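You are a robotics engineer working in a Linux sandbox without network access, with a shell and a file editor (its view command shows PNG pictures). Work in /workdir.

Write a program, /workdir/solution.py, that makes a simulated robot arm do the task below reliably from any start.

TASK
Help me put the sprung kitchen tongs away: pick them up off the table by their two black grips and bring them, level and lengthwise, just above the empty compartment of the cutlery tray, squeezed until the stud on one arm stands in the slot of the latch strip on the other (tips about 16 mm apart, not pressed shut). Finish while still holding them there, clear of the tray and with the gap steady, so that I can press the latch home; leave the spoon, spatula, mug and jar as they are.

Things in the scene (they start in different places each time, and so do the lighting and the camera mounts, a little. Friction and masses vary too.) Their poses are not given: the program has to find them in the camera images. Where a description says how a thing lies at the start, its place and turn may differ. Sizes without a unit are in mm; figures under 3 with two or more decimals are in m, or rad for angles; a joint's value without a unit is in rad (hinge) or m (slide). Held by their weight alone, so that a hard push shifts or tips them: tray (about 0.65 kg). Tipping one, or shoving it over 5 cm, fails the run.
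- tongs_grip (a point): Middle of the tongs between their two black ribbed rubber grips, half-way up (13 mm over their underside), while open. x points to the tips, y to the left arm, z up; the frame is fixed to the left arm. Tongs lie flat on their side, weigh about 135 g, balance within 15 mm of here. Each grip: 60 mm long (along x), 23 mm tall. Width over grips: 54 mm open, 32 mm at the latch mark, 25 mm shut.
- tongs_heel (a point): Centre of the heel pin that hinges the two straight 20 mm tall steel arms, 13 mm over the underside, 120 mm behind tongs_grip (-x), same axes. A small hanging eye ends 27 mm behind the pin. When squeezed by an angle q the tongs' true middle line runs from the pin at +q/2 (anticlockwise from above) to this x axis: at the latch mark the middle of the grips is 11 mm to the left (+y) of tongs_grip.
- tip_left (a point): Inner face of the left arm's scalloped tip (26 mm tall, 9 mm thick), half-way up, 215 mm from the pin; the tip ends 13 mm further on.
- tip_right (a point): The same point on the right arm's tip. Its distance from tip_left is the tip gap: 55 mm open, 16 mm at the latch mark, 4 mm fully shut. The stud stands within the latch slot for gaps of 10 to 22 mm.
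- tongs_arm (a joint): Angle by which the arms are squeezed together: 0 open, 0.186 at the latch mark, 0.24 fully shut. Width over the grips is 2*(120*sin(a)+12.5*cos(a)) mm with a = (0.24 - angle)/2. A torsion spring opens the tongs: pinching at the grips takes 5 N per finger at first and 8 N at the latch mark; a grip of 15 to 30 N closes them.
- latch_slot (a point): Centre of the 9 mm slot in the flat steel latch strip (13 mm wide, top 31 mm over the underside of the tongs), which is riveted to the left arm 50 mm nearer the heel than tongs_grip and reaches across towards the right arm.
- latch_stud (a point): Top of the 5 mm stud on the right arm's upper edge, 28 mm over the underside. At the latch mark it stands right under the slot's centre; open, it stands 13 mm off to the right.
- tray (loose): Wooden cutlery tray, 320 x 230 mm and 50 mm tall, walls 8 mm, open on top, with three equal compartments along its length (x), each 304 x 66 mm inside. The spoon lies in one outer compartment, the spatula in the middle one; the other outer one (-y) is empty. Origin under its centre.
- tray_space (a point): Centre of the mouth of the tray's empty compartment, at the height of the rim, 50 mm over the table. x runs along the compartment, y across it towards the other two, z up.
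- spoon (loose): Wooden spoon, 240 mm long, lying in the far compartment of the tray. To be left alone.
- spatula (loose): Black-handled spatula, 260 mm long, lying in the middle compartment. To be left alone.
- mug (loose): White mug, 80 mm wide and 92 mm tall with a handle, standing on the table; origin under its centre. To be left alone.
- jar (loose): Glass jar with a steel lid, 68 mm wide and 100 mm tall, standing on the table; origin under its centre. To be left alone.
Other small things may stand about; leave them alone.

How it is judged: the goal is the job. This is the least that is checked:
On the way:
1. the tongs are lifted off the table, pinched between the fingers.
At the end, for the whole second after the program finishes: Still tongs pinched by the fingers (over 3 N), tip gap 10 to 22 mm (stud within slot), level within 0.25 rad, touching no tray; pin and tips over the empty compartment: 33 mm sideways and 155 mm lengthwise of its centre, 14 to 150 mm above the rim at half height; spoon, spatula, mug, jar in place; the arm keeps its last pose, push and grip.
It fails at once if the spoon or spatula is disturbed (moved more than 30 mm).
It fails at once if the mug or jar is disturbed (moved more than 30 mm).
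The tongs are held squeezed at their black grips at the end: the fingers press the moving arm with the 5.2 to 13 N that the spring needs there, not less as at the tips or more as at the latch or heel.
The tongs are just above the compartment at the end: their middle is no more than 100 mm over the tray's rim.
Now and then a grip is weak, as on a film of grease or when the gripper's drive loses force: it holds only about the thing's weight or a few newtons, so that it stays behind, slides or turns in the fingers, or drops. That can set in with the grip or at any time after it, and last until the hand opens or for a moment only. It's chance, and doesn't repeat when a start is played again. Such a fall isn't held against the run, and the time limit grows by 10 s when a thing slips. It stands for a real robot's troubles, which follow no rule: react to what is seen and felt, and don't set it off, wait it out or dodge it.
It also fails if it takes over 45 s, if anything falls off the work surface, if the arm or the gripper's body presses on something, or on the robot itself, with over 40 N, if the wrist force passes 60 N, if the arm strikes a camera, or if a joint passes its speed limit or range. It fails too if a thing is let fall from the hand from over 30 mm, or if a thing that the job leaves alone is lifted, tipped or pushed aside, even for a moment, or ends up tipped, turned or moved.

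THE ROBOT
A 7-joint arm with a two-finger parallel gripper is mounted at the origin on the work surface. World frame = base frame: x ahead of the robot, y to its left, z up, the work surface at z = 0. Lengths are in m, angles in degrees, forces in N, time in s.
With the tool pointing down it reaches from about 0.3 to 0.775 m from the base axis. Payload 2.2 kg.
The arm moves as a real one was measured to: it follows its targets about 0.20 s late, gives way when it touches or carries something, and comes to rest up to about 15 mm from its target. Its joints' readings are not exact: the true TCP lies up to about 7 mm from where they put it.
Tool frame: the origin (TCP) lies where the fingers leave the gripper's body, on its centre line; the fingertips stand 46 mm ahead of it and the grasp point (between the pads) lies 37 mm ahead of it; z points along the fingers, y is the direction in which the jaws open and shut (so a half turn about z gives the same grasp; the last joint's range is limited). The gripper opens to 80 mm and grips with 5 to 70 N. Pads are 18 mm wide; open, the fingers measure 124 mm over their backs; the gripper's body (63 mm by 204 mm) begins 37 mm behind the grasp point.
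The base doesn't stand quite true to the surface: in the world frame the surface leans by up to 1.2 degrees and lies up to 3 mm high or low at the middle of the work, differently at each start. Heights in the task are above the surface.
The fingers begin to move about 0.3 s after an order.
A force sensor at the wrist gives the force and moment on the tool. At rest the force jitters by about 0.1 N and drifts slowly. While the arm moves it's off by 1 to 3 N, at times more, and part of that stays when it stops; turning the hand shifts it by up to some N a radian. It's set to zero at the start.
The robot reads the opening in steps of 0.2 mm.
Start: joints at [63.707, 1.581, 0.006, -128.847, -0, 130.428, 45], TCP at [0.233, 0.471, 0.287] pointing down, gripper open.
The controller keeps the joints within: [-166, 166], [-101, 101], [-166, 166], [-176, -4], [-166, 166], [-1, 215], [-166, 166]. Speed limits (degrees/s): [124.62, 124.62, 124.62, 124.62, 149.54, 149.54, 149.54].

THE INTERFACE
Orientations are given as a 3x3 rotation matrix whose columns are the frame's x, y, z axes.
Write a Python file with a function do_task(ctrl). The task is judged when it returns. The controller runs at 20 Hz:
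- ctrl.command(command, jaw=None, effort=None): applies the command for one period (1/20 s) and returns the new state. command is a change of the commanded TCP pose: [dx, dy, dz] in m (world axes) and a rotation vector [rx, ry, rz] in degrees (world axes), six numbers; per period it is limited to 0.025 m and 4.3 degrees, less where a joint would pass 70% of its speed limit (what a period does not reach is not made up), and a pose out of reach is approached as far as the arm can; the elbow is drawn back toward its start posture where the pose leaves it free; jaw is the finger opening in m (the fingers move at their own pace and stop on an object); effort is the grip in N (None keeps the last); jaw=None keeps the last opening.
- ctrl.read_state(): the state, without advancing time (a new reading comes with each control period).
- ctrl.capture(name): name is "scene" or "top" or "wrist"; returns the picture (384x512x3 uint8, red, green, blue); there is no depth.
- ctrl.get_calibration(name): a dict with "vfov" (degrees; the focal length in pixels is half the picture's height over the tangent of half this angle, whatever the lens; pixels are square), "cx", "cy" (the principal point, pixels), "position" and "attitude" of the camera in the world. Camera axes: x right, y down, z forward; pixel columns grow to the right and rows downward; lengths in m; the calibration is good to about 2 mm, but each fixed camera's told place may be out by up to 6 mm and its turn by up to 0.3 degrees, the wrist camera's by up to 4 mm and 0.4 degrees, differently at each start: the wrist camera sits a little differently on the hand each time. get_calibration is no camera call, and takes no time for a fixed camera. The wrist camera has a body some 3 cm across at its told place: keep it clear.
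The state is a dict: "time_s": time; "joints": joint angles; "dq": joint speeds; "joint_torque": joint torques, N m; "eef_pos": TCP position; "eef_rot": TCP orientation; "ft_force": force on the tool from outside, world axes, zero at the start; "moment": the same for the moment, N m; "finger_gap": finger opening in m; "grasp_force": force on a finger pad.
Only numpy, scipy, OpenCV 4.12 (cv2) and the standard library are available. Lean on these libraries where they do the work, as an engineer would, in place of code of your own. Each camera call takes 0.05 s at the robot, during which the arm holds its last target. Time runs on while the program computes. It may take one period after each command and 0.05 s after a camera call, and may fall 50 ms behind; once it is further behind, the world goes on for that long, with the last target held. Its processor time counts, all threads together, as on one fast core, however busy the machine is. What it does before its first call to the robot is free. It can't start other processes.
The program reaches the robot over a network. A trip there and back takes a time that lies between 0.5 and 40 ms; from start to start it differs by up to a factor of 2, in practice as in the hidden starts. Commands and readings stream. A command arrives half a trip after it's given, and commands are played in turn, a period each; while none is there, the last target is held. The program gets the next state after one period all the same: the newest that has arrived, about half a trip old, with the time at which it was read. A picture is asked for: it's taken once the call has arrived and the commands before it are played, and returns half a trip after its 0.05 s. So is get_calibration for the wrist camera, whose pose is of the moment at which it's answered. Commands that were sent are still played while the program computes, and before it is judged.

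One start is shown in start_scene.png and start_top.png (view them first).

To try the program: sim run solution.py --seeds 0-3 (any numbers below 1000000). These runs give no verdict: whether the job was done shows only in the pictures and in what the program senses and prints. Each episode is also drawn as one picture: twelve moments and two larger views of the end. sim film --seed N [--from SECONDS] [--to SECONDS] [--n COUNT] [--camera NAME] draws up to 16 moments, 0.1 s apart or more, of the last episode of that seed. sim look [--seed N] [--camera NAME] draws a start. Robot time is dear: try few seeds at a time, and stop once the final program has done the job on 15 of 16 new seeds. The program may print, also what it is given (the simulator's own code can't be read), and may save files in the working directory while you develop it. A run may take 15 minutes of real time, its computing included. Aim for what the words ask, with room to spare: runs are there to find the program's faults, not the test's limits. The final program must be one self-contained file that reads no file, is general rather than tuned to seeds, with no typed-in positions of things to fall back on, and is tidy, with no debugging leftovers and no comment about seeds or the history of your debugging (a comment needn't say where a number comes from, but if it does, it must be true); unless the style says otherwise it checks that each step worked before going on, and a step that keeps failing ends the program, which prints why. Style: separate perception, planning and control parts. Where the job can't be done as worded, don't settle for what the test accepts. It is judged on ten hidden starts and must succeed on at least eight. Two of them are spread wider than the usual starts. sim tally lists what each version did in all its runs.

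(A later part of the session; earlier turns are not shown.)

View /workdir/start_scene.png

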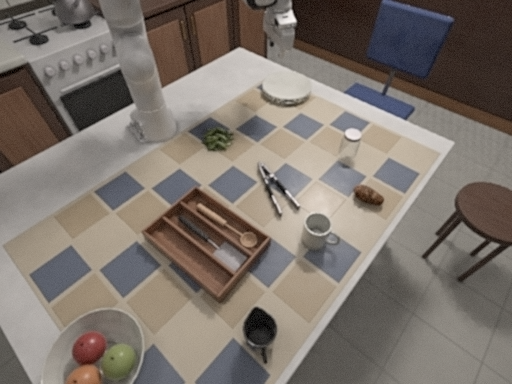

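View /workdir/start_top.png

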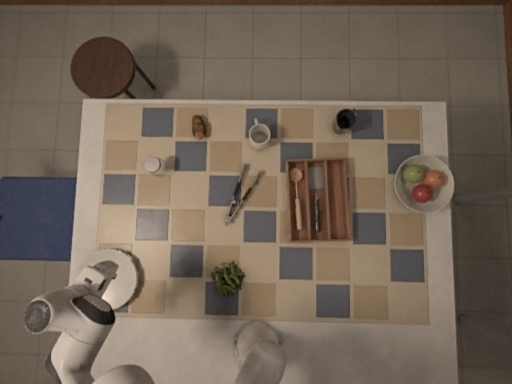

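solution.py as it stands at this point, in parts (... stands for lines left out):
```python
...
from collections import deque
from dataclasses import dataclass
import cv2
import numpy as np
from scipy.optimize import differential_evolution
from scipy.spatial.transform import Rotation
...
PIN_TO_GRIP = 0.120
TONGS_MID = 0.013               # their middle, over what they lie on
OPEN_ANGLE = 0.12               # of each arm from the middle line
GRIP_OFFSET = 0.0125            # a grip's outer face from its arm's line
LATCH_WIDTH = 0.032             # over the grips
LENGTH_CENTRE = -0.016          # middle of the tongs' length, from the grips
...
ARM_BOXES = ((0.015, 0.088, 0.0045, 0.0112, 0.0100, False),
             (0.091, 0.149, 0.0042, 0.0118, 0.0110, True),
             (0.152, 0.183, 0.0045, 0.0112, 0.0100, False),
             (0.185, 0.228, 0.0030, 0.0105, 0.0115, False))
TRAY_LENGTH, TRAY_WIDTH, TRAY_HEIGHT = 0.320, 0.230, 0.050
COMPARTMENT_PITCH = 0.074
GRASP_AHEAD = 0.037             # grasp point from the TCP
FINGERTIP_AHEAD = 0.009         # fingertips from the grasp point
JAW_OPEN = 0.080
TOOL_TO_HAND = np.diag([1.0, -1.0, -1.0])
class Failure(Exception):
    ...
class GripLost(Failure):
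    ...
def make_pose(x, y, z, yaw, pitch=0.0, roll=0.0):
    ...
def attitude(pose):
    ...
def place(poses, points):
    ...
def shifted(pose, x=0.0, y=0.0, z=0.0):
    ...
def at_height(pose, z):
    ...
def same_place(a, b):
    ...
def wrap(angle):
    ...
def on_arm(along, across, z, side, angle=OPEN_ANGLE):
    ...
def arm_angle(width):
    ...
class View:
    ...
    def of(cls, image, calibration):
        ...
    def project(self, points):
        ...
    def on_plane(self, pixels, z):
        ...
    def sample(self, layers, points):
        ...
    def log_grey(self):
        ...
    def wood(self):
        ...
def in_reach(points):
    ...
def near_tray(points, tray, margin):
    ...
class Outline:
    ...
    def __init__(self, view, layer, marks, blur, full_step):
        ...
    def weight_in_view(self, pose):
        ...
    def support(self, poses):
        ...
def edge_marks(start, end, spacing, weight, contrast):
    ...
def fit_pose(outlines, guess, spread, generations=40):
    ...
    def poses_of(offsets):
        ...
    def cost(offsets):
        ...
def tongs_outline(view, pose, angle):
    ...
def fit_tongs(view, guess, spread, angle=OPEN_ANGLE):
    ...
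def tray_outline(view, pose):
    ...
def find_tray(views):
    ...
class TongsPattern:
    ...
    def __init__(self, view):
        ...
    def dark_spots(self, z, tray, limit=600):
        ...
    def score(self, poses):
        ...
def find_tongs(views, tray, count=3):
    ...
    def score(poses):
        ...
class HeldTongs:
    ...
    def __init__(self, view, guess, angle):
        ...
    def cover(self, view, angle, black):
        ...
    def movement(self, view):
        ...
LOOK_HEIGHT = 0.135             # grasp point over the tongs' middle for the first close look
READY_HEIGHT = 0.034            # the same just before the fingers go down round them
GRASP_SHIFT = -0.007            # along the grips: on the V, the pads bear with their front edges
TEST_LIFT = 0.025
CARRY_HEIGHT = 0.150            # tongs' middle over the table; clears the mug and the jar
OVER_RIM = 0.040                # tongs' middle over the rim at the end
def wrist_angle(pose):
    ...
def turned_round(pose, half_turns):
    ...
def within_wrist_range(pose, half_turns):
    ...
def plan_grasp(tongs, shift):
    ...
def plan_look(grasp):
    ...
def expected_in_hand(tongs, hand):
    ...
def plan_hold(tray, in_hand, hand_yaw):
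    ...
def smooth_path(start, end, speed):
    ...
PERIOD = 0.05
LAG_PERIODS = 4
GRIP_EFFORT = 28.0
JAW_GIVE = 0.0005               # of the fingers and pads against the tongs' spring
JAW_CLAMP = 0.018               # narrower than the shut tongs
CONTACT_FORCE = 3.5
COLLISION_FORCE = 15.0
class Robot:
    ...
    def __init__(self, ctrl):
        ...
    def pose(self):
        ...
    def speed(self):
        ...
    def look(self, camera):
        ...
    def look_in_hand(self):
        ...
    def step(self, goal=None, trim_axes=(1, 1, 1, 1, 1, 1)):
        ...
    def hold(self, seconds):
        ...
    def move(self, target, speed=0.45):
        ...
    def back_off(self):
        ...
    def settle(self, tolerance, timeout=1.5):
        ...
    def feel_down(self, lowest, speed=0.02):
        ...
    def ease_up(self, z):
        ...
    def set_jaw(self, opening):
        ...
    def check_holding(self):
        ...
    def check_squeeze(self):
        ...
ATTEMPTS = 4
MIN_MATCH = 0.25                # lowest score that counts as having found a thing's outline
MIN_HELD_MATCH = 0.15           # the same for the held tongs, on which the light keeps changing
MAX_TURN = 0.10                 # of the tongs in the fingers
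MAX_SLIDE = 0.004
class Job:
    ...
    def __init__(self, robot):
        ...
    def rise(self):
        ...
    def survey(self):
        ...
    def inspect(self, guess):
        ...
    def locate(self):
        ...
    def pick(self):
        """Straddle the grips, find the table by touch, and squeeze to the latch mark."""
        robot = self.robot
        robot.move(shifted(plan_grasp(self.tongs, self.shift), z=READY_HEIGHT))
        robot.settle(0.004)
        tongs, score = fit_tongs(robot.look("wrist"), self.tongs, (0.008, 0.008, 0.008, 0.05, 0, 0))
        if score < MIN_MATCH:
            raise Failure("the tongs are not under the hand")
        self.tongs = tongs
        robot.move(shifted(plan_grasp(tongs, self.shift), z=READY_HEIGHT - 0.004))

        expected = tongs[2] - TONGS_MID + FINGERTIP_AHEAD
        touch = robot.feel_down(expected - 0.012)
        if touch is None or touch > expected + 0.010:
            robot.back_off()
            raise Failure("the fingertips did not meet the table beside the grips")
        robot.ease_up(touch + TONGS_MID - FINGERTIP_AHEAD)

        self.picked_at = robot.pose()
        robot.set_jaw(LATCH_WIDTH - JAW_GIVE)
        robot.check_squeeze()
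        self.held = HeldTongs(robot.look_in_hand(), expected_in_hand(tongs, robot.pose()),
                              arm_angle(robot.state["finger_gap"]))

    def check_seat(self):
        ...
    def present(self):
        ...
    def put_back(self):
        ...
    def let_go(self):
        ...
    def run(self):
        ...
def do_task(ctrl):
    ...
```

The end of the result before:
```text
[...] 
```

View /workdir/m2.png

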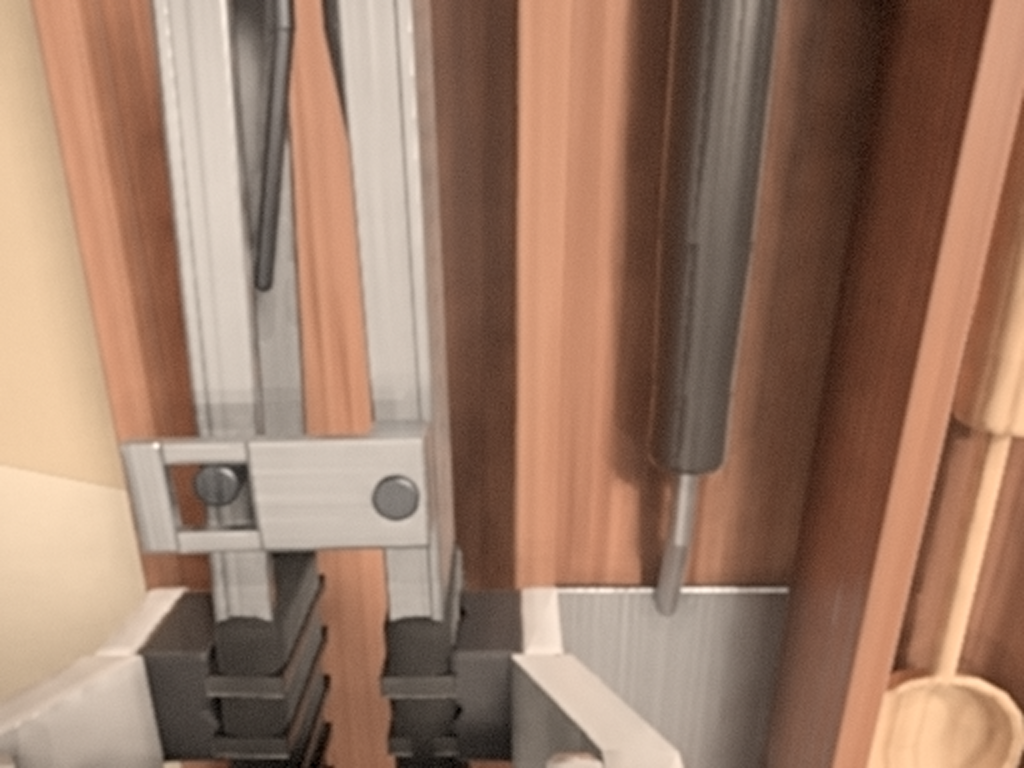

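```bash
cd /workdir; sim run solution.py --seeds 126,117,135,131,109,102 || for s in 126 117 135 131 109 102; do sim run solution.py --seeds $s; done
```

```text
seed 126: ran (17.54 s, 0.6 s of it while the program computed)
  peaks (forces smoothed over 0.04 s; joint_speed as a share of its limit): {'wrist_N': 4.47, 'joint_speed': 0.24}
  printed:
    Holding the tongs over the empty compartment, 31.8 mm wide at the grips, with 7.9 N.
seed 117: ran (17.83 s, 0.54 s of it while the program computed)
  peaks (forces smoothed over 0.04 s; joint_speed as a share of its limit): {'wrist_N': 6.2, 'joint_speed': 0.4}
  printed:
    Holding the tongs over the empty compartment, 31.8 mm wide at the grips, with 7.7 N.
seed 135: ran (17.44 s, 0.52 s of it while the program computed)
  peaks (forces smoothed over 0.04 s; joint_speed as a share of its limit): {'wrist_N': 10.35, 'joint_speed': 0.57}
  printed:
    Holding the tongs over the empty compartment, 31.8 mm wide at the grips, with 7.8 N.
seed 131: ran (17.7 s, 0.62 s of it while the program computed)
  peaks (forces smoothed over 0.04 s; joint_speed as a share of its limit): {'wrist_N': 6.26, 'joint_speed': 0.28}
  printed:
    Holding the tongs over the empty compartment, 31.8 mm wide at the grips, with 7.7 N.
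seed 109: ran (18.73 s, 0.53 s of it while the program computed)
  peaks (forces smoothed over 0.04 s; joint_speed as a share of its limit): {'wrist_N': 6.1, 'joint_speed': 0.57}
  printed:
    Holding the tongs over the empty compartment, 31.8 mm wide at the grips, with 7.9 N.
seed 102: ran (17.0 s, 0.47 s of it while the program computed)
  peaks (forces smoothed over 0.04 s; joint_speed as a share of its limit): {'wrist_N': 8.91, 'joint_speed': 0.38}
  printed:
    Holding the tongs over the empty compartment, 31.8 mm wide at the grips, with 7.6 N.
seed 102 drawn, picture: /workdir/pics/film_23_102.png
seed 109 drawn, picture: /workdir/pics/film_23_109.png
seed 117 drawn, picture: /workdir/pics/film_23_117.png
seed 126 drawn, picture: /workdir/pics/film_23_126.png
seed 131 drawn, picture: /workdir/pics/film_23_131.png
seed 135 drawn, picture: /workdir/pics/film_23_135.png
6 run
```

```bash
cd /workdir; cat > dev/ends.py <<'E'
import sys,cv2,numpy as np
o=[]
for f in sys.argv[1:]:
    i=cv2.imread(f); w=i[675:,:600]; t=i[675:,600:]; s=i[450:675,900:]
    x=np.hstack([cv2.resize(w,(320,240),interpolation=cv2.INTER_AREA),cv2.resize(t[110:350,140:460],(320,240)),cv2.resize(s[40:190,40:240],(320,240),interpolation=cv2.INTER_CUBIC)]); cv2.putText(x,f.split('_')[-1][:-4],(250,230),0,.6,(0,255,0),2); o.append(x)
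if len(o)%2:o.append(o[0]*0)
cv2.imwrite('m.png',np.vstack([np.hstack(o[i:i+2]) for i in range(0,len(o),2)]))
E
python3 dev/ends.py pics/film_23_*; sim film --seed 126 --from 6 --to 11 --n 8 --camera wrist
```

View /workdir/m.png

View /workdir/pics/film_23_126.png

```text
picture: /workdir/pics/part_0_126.png
```

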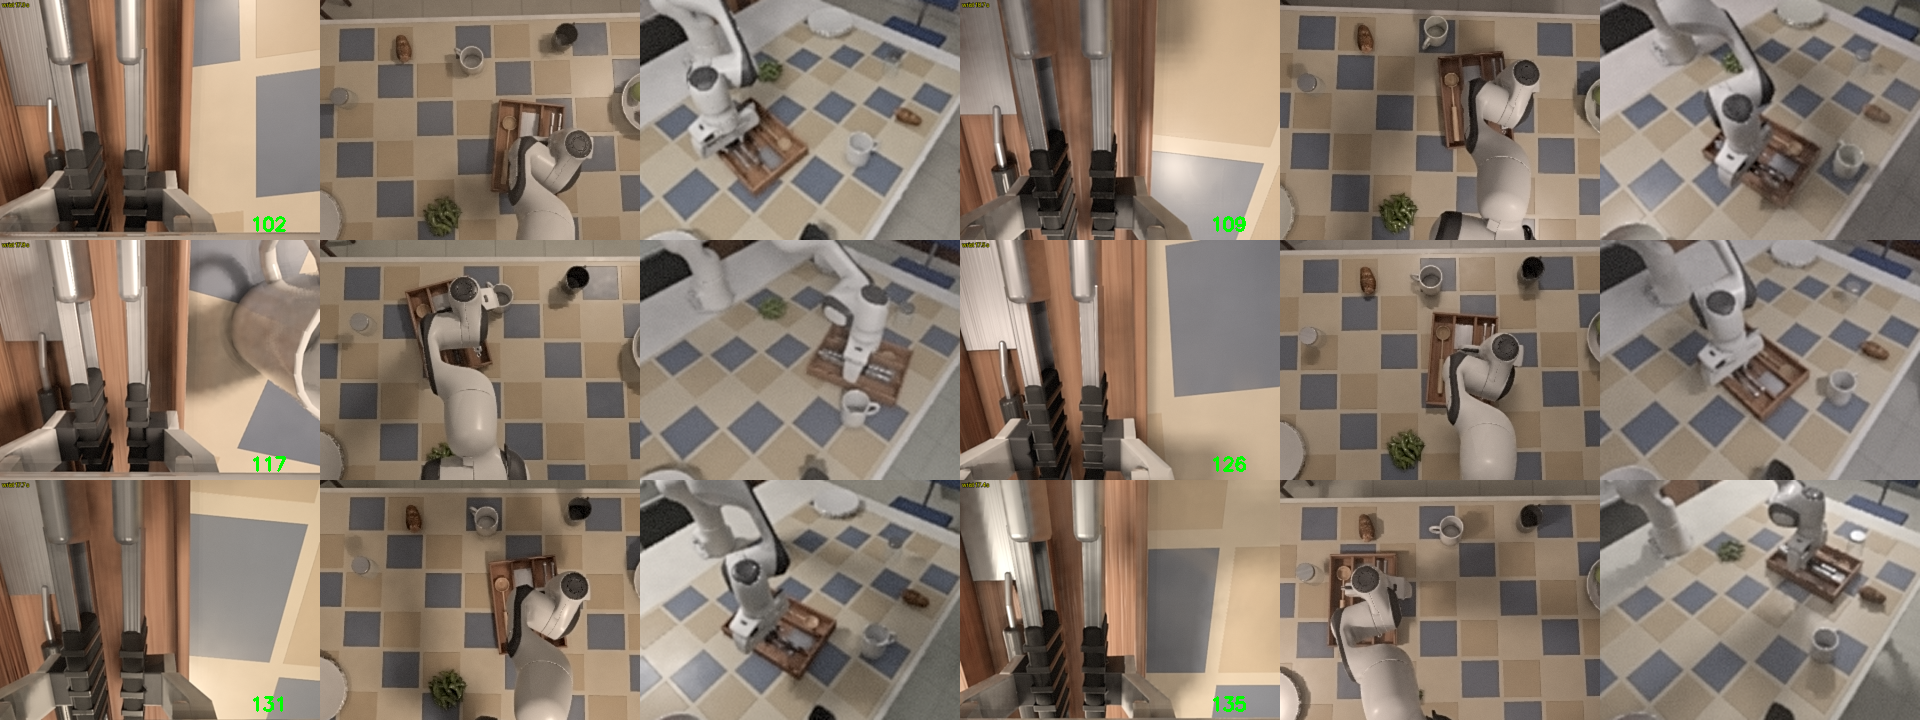

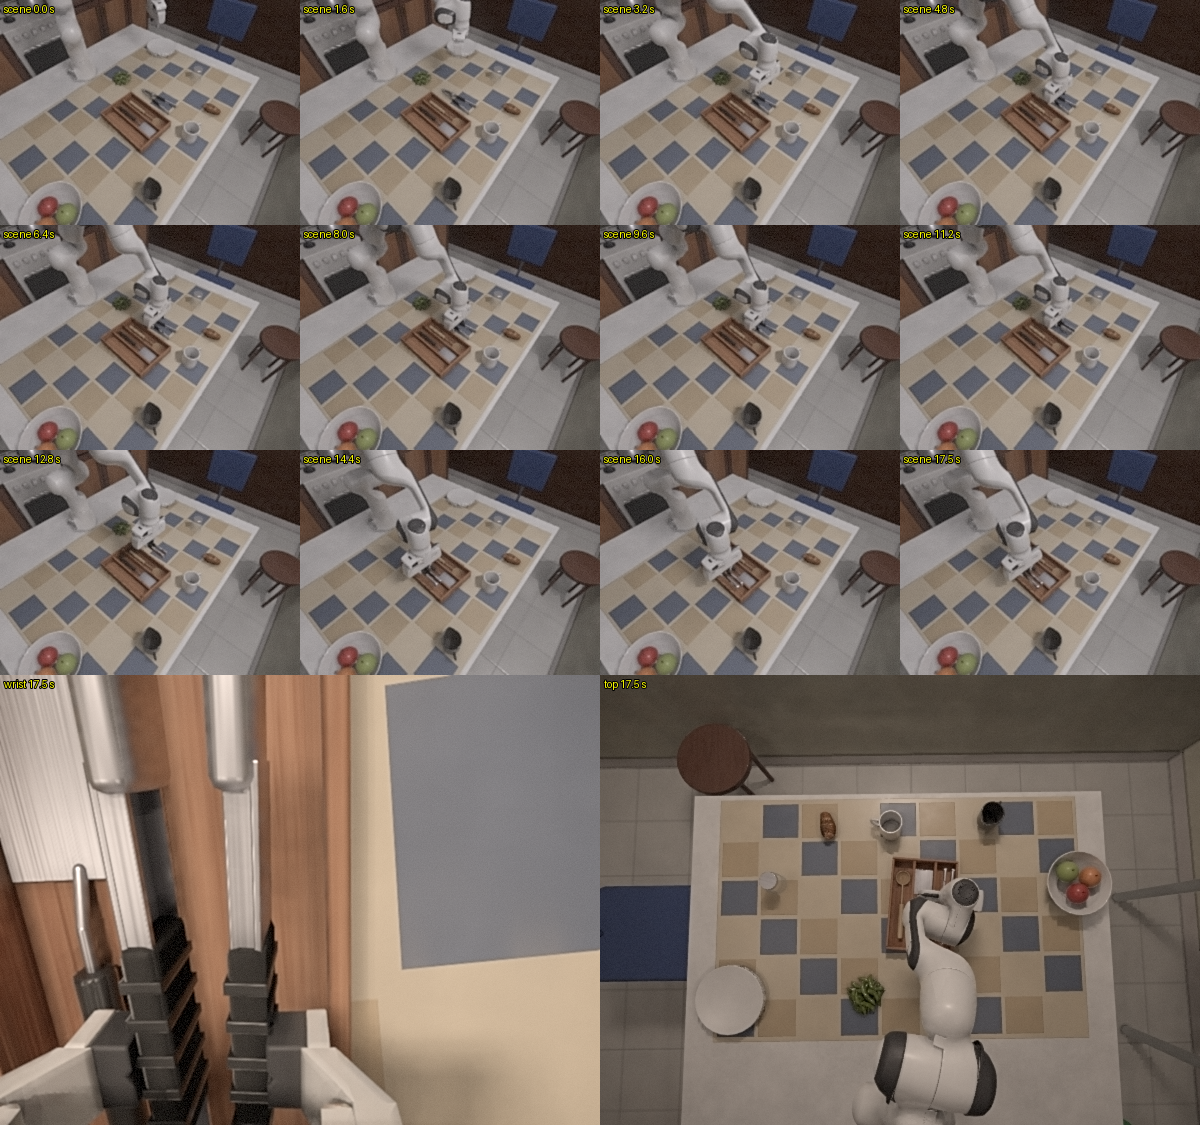

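```bash
cd /workdir; python3 - <<'E'
s=open('solution.py').read()
s=s.replace('''        expected = tongs[2] - TONGS_MID + FINGERTIP_AHEAD
''','''        # Close beside the tray, the gripper's body meets the rim a few millimetres sooner, which serves too.
        expected = tongs[2] - TONGS_MID + FINGERTIP_AHEAD
''').replace("touch > expected + 0.010","touch > expected + 0.014")
open('solution.py','w').write(s)
E
sim run solution.py --seeds 2000-2007
```

```text
seed 2000: ran (18.18 s, 0.57 s of it while the program computed)
  peaks (forces smoothed over 0.04 s; joint_speed as a share of its limit): {'wrist_N': 6.2, 'joint_speed': 0.3}
  printed:
    Holding the tongs over the empty compartment, 31.8 mm wide at the grips, with 8.0 N.
seed 2001: ran (17.09 s, 0.57 s of it while the program computed)
  peaks (forces smoothed over 0.04 s; joint_speed as a share of its limit): {'wrist_N': 8.46, 'joint_speed': 0.55}
  printed:
    Holding the tongs over the empty compartment, 31.8 mm wide at the grips, with 7.9 N.
seed 2002: ran (17.63 s, 0.54 s of it while the program computed)
  peaks (forces smoothed over 0.04 s; joint_speed as a share of its limit): {'wrist_N': 7.15, 'joint_speed': 0.32}
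  printed:
    Holding the tongs over the empty compartment, 31.8 mm wide at the grips, with 7.7 N.
seed 2003: ran (17.57 s, 0.62 s of it while the program computed)
  peaks (forces smoothed over 0.04 s; joint_speed as a share of its limit): {'wrist_N': 8.31, 'joint_speed': 0.3}
  printed:
    Holding the tongs over the empty compartment, 31.8 mm wide at the grips, with 7.9 N.
seed 2004: ran (18.19 s, 0.5 s of it while the program computed)
  peaks (forces smoothed over 0.04 s; joint_speed as a share of its limit): {'wrist_N': 5.98, 'joint_speed': 0.38}
  printed:
    Holding the tongs over the empty compartment, 31.8 mm wide at the grips, with 7.8 N.
seed 2005: ran (19.46 s, 0.49 s of it while the program computed)
  peaks (forces smoothed over 0.04 s; joint_speed as a share of its limit): {'wrist_N': 6.74, 'joint_speed': 0.38}
  printed:
    Holding the tongs over the empty compartment, 31.8 mm wide at the grips, with 7.7 N.
seed 2006: ran (18.57 s, 0.5 s of it while the program computed)
  peaks (forces smoothed over 0.04 s; joint_speed as a share of its limit): {'wrist_N': 6.44, 'joint_speed': 0.3}
  printed:
    Holding the tongs over the empty compartment, 31.8 mm wide at the grips, with 7.8 N.
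seed 2007: ran (17.59 s, 0.52 s of it while the program computed)
  peaks (forces smoothed over 0.04 s; joint_speed as a share of its limit): {'wrist_N': 8.15, 'joint_speed': 0.37}
  printed:
    Holding the tongs over the empty compartment, 31.8 mm wide at the grips, with 7.8 N.
seed 2000 drawn, picture: /workdir/pics/film_31_2000.png
seed 2001 drawn, picture: /workdir/pics/film_31_2001.png
seed 2002 drawn, picture: /workdir/pics/film_31_2002.png
seed 2003 drawn, picture: /workdir/pics/film_31_2003.png
seed 2004 drawn, picture: /workdir/pics/film_31_2004.png
seed 2005 drawn, picture: /workdir/pics/film_31_2005.png
seed 2006 drawn, picture: /workdir/pics/film_31_2006.png
seed 2007 drawn, picture: /workdir/pics/film_31_2007.png
8 run
```

```bash
cd /workdir; sim run solution.py --seeds 2008-2015 | grep -v drawn; python3 dev/ends.py pics/film_*_20[01]?.png; sim tally
```

View /workdir/m.png

```text
seed 2008: ran (18.4 s, 0.52 s of it while the program computed)
  peaks (forces smoothed over 0.04 s; joint_speed as a share of its limit): {'wrist_N': 6.25, 'joint_speed': 0.29}
  printed:
    Holding the tongs over the empty compartment, 31.8 mm wide at the grips, with 8.0 N.
seed 2009: ran (17.75 s, 0.49 s of it while the program computed)
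  peaks (forces smoothed over 0.04 s; joint_speed as a share of its limit): {'wrist_N': 7.25, 'joint_speed': 0.35}
  printed:
    Holding the tongs over the empty compartment, 31.8 mm wide at the grips, with 7.9 N.
seed 2010: ran (16.88 s, 0.53 s of it while the program computed)
  peaks (forces smoothed over 0.04 s; joint_speed as a share of its limit): {'wrist_N': 7.24, 'joint_speed': 0.27}
  printed:
    Holding the tongs over the empty compartment, 31.8 mm wide at the grips, with 7.8 N.
seed 2011: ran (19.47 s, 0.54 s of it while the program computed)
  peaks (forces smoothed over 0.04 s; joint_speed as a share of its limit): {'wrist_N': 7.08, 'joint_speed': 0.32}
  printed:
    Holding the tongs over the empty compartment, 31.8 mm wide at the grips, with 7.6 N.
seed 2012: ran (18.15 s, 0.53 s of it while the program computed)
  peaks (forces smoothed over 0.04 s; joint_speed as a share of its limit): {'wrist_N': 6.37, 'joint_speed': 0.3}
  printed:
    Holding the tongs over the empty compartment, 31.8 mm wide at the grips, with 8.0 N.
seed 2013: ran (17.38 s, 0.52 s of it while the program computed)
  peaks (forces smoothed over 0.04 s; joint_speed as a share of its limit): {'wrist_N': 7.06, 'joint_speed': 0.28}
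  printed:
    Holding the tongs over the empty compartment, 31.8 mm wide at the grips, with 7.6 N.
seed 2014: ran (17.49 s, 0.5 s of it while the program computed)
  peaks (forces smoothed over 0.04 s; joint_speed as a share of its limit): {'wrist_N': 6.56, 'joint_speed': 0.27}
  printed:
    Holding the tongs over the empty compartment, 31.8 mm wide at the grips, with 7.7 N.
seed 2015: ran (17.01 s, 0.56 s of it while the program computed)
  peaks (forces smoothed over 0.04 s; joint_speed as a share of its limit): {'wrist_N': 7.72, 'joint_speed': 0.34}
  printed:
    Holding the tongs over the empty compartment, 31.8 mm wide at the grips, with 7.9 N.
8 run
versions 1-1: 2 runs
version 2, dev/explore.py: 1 runs, on seeds 2; peak wrist force 6 N, highest fall 0 mm, largest shift of a thing to be left alone 0 mm
version 3, dev/run.py: 2 runs, on seeds 0-1; peak wrist force 7 N, highest fall 0 mm, largest shift of a thing to be left alone 0 mm
version 4, dev/run.py: 4 runs, on seeds 3-6; peak wrist force 8 N, highest fall 0 mm, largest shift of a thing to be left alone 0 mm
version 5, dev/run.py: 1 runs, on seeds 7; peak wrist force 8 N, highest fall 0 mm, largest shift of a thing to be left alone 0 mm
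version 6, dev/run.py: 1 runs, on seeds 8; peak wrist force 9 N, highest fall 19 mm, largest shift of a thing to be left alone 0 mm
version 7, dev/run.py: 2 runs, on seeds 8-9; peak wrist force 8 N, highest fall 20 mm, largest shift of a thing to be left alone 0 mm
version 8, dev/run.py: 1 runs, on seeds 12; peak wrist force 9 N, highest fall 66 mm, largest shift of a thing to be left alone 0 mm
version 9, dev/run.py: 1 runs, on seeds 13; peak wrist force 8 N, highest fall 68 mm, largest shift of a thing to be left alone 0 mm
version 10, dev/run.py: 1 runs, on seeds 14; peak wrist force 8 N, highest fall 0 mm, largest shift of a thing to be left alone 0 mm
version 11, dev/run.py: 1 runs, on seeds 1; peak wrist force 7 N, highest fall 0 mm, largest shift of a thing to be left alone 0 mm
version 12, solution.py: 6 runs, on seeds 102,109,117,126,131,135; peak wrist force 10 N, highest fall 0 mm, largest shift of a thing to be left alone 0 mm
version 13, solution.py as it stands: 16 runs, on seeds 2000-2015; peak wrist force 8 N, highest fall 0 mm, largest shift of a thing to be left alone 0 mm
```

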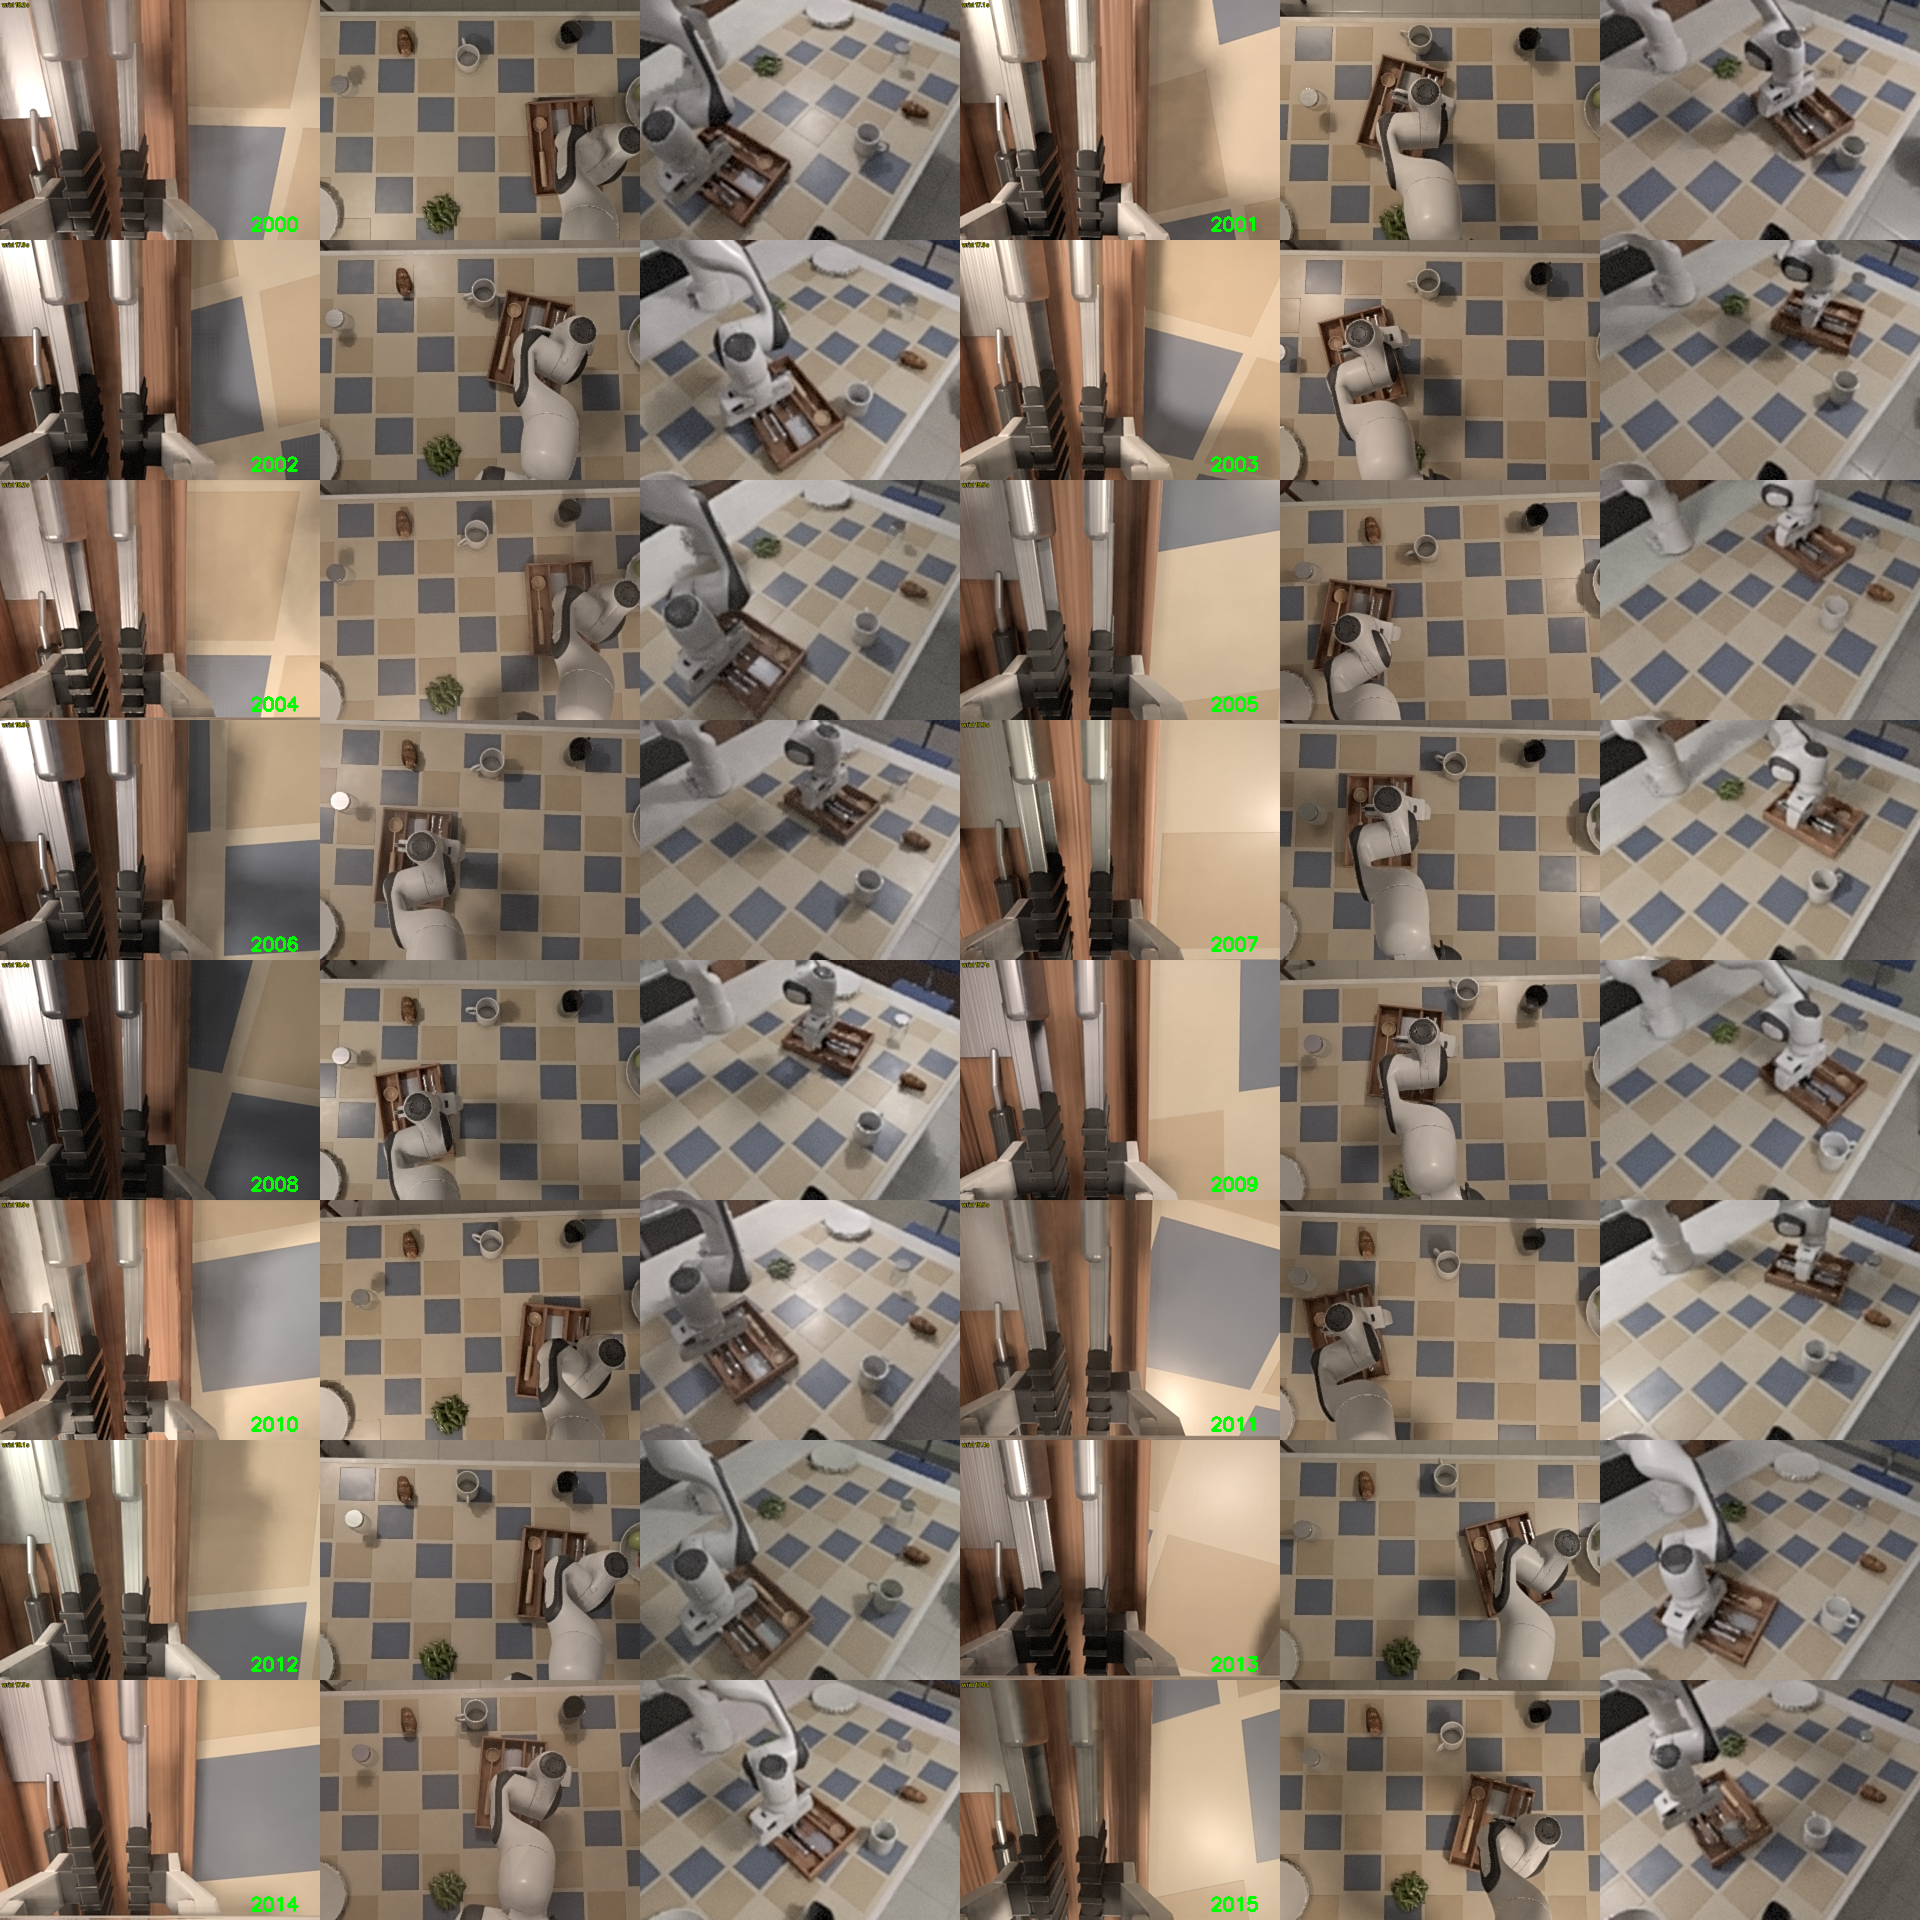

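```bash
cd /workdir; grep -n "print(\|open(\|seed\|pickle" solution.py; python3 - <<'E'
import re,ast
s=open('solution.py').read(); t=ast.parse(s)
names=[n.name for n in ast.walk(t) if isinstance(n,(ast.FunctionDef,ast.ClassDef))]+re.findall(r'^([A-Z_]+) =',s,re.M)
print('unused:',[n for n in set(names) if len(re.findall(r'\b'+n+r'\b',s))<2], len(s.splitlines()),'lines')
E
```

```text
744:                print(f"At {robot.state['time_s']:.1f} s {loss}.")
759:                print(f"Attempt {attempt} failed at {robot.state['time_s']:.1f} s: {failure}.")
762:                print(f"Holding the tongs over the empty compartment, "
773:        print(f"Stopped: {failure}.")
unused: ['do_task'] 773 lines
```

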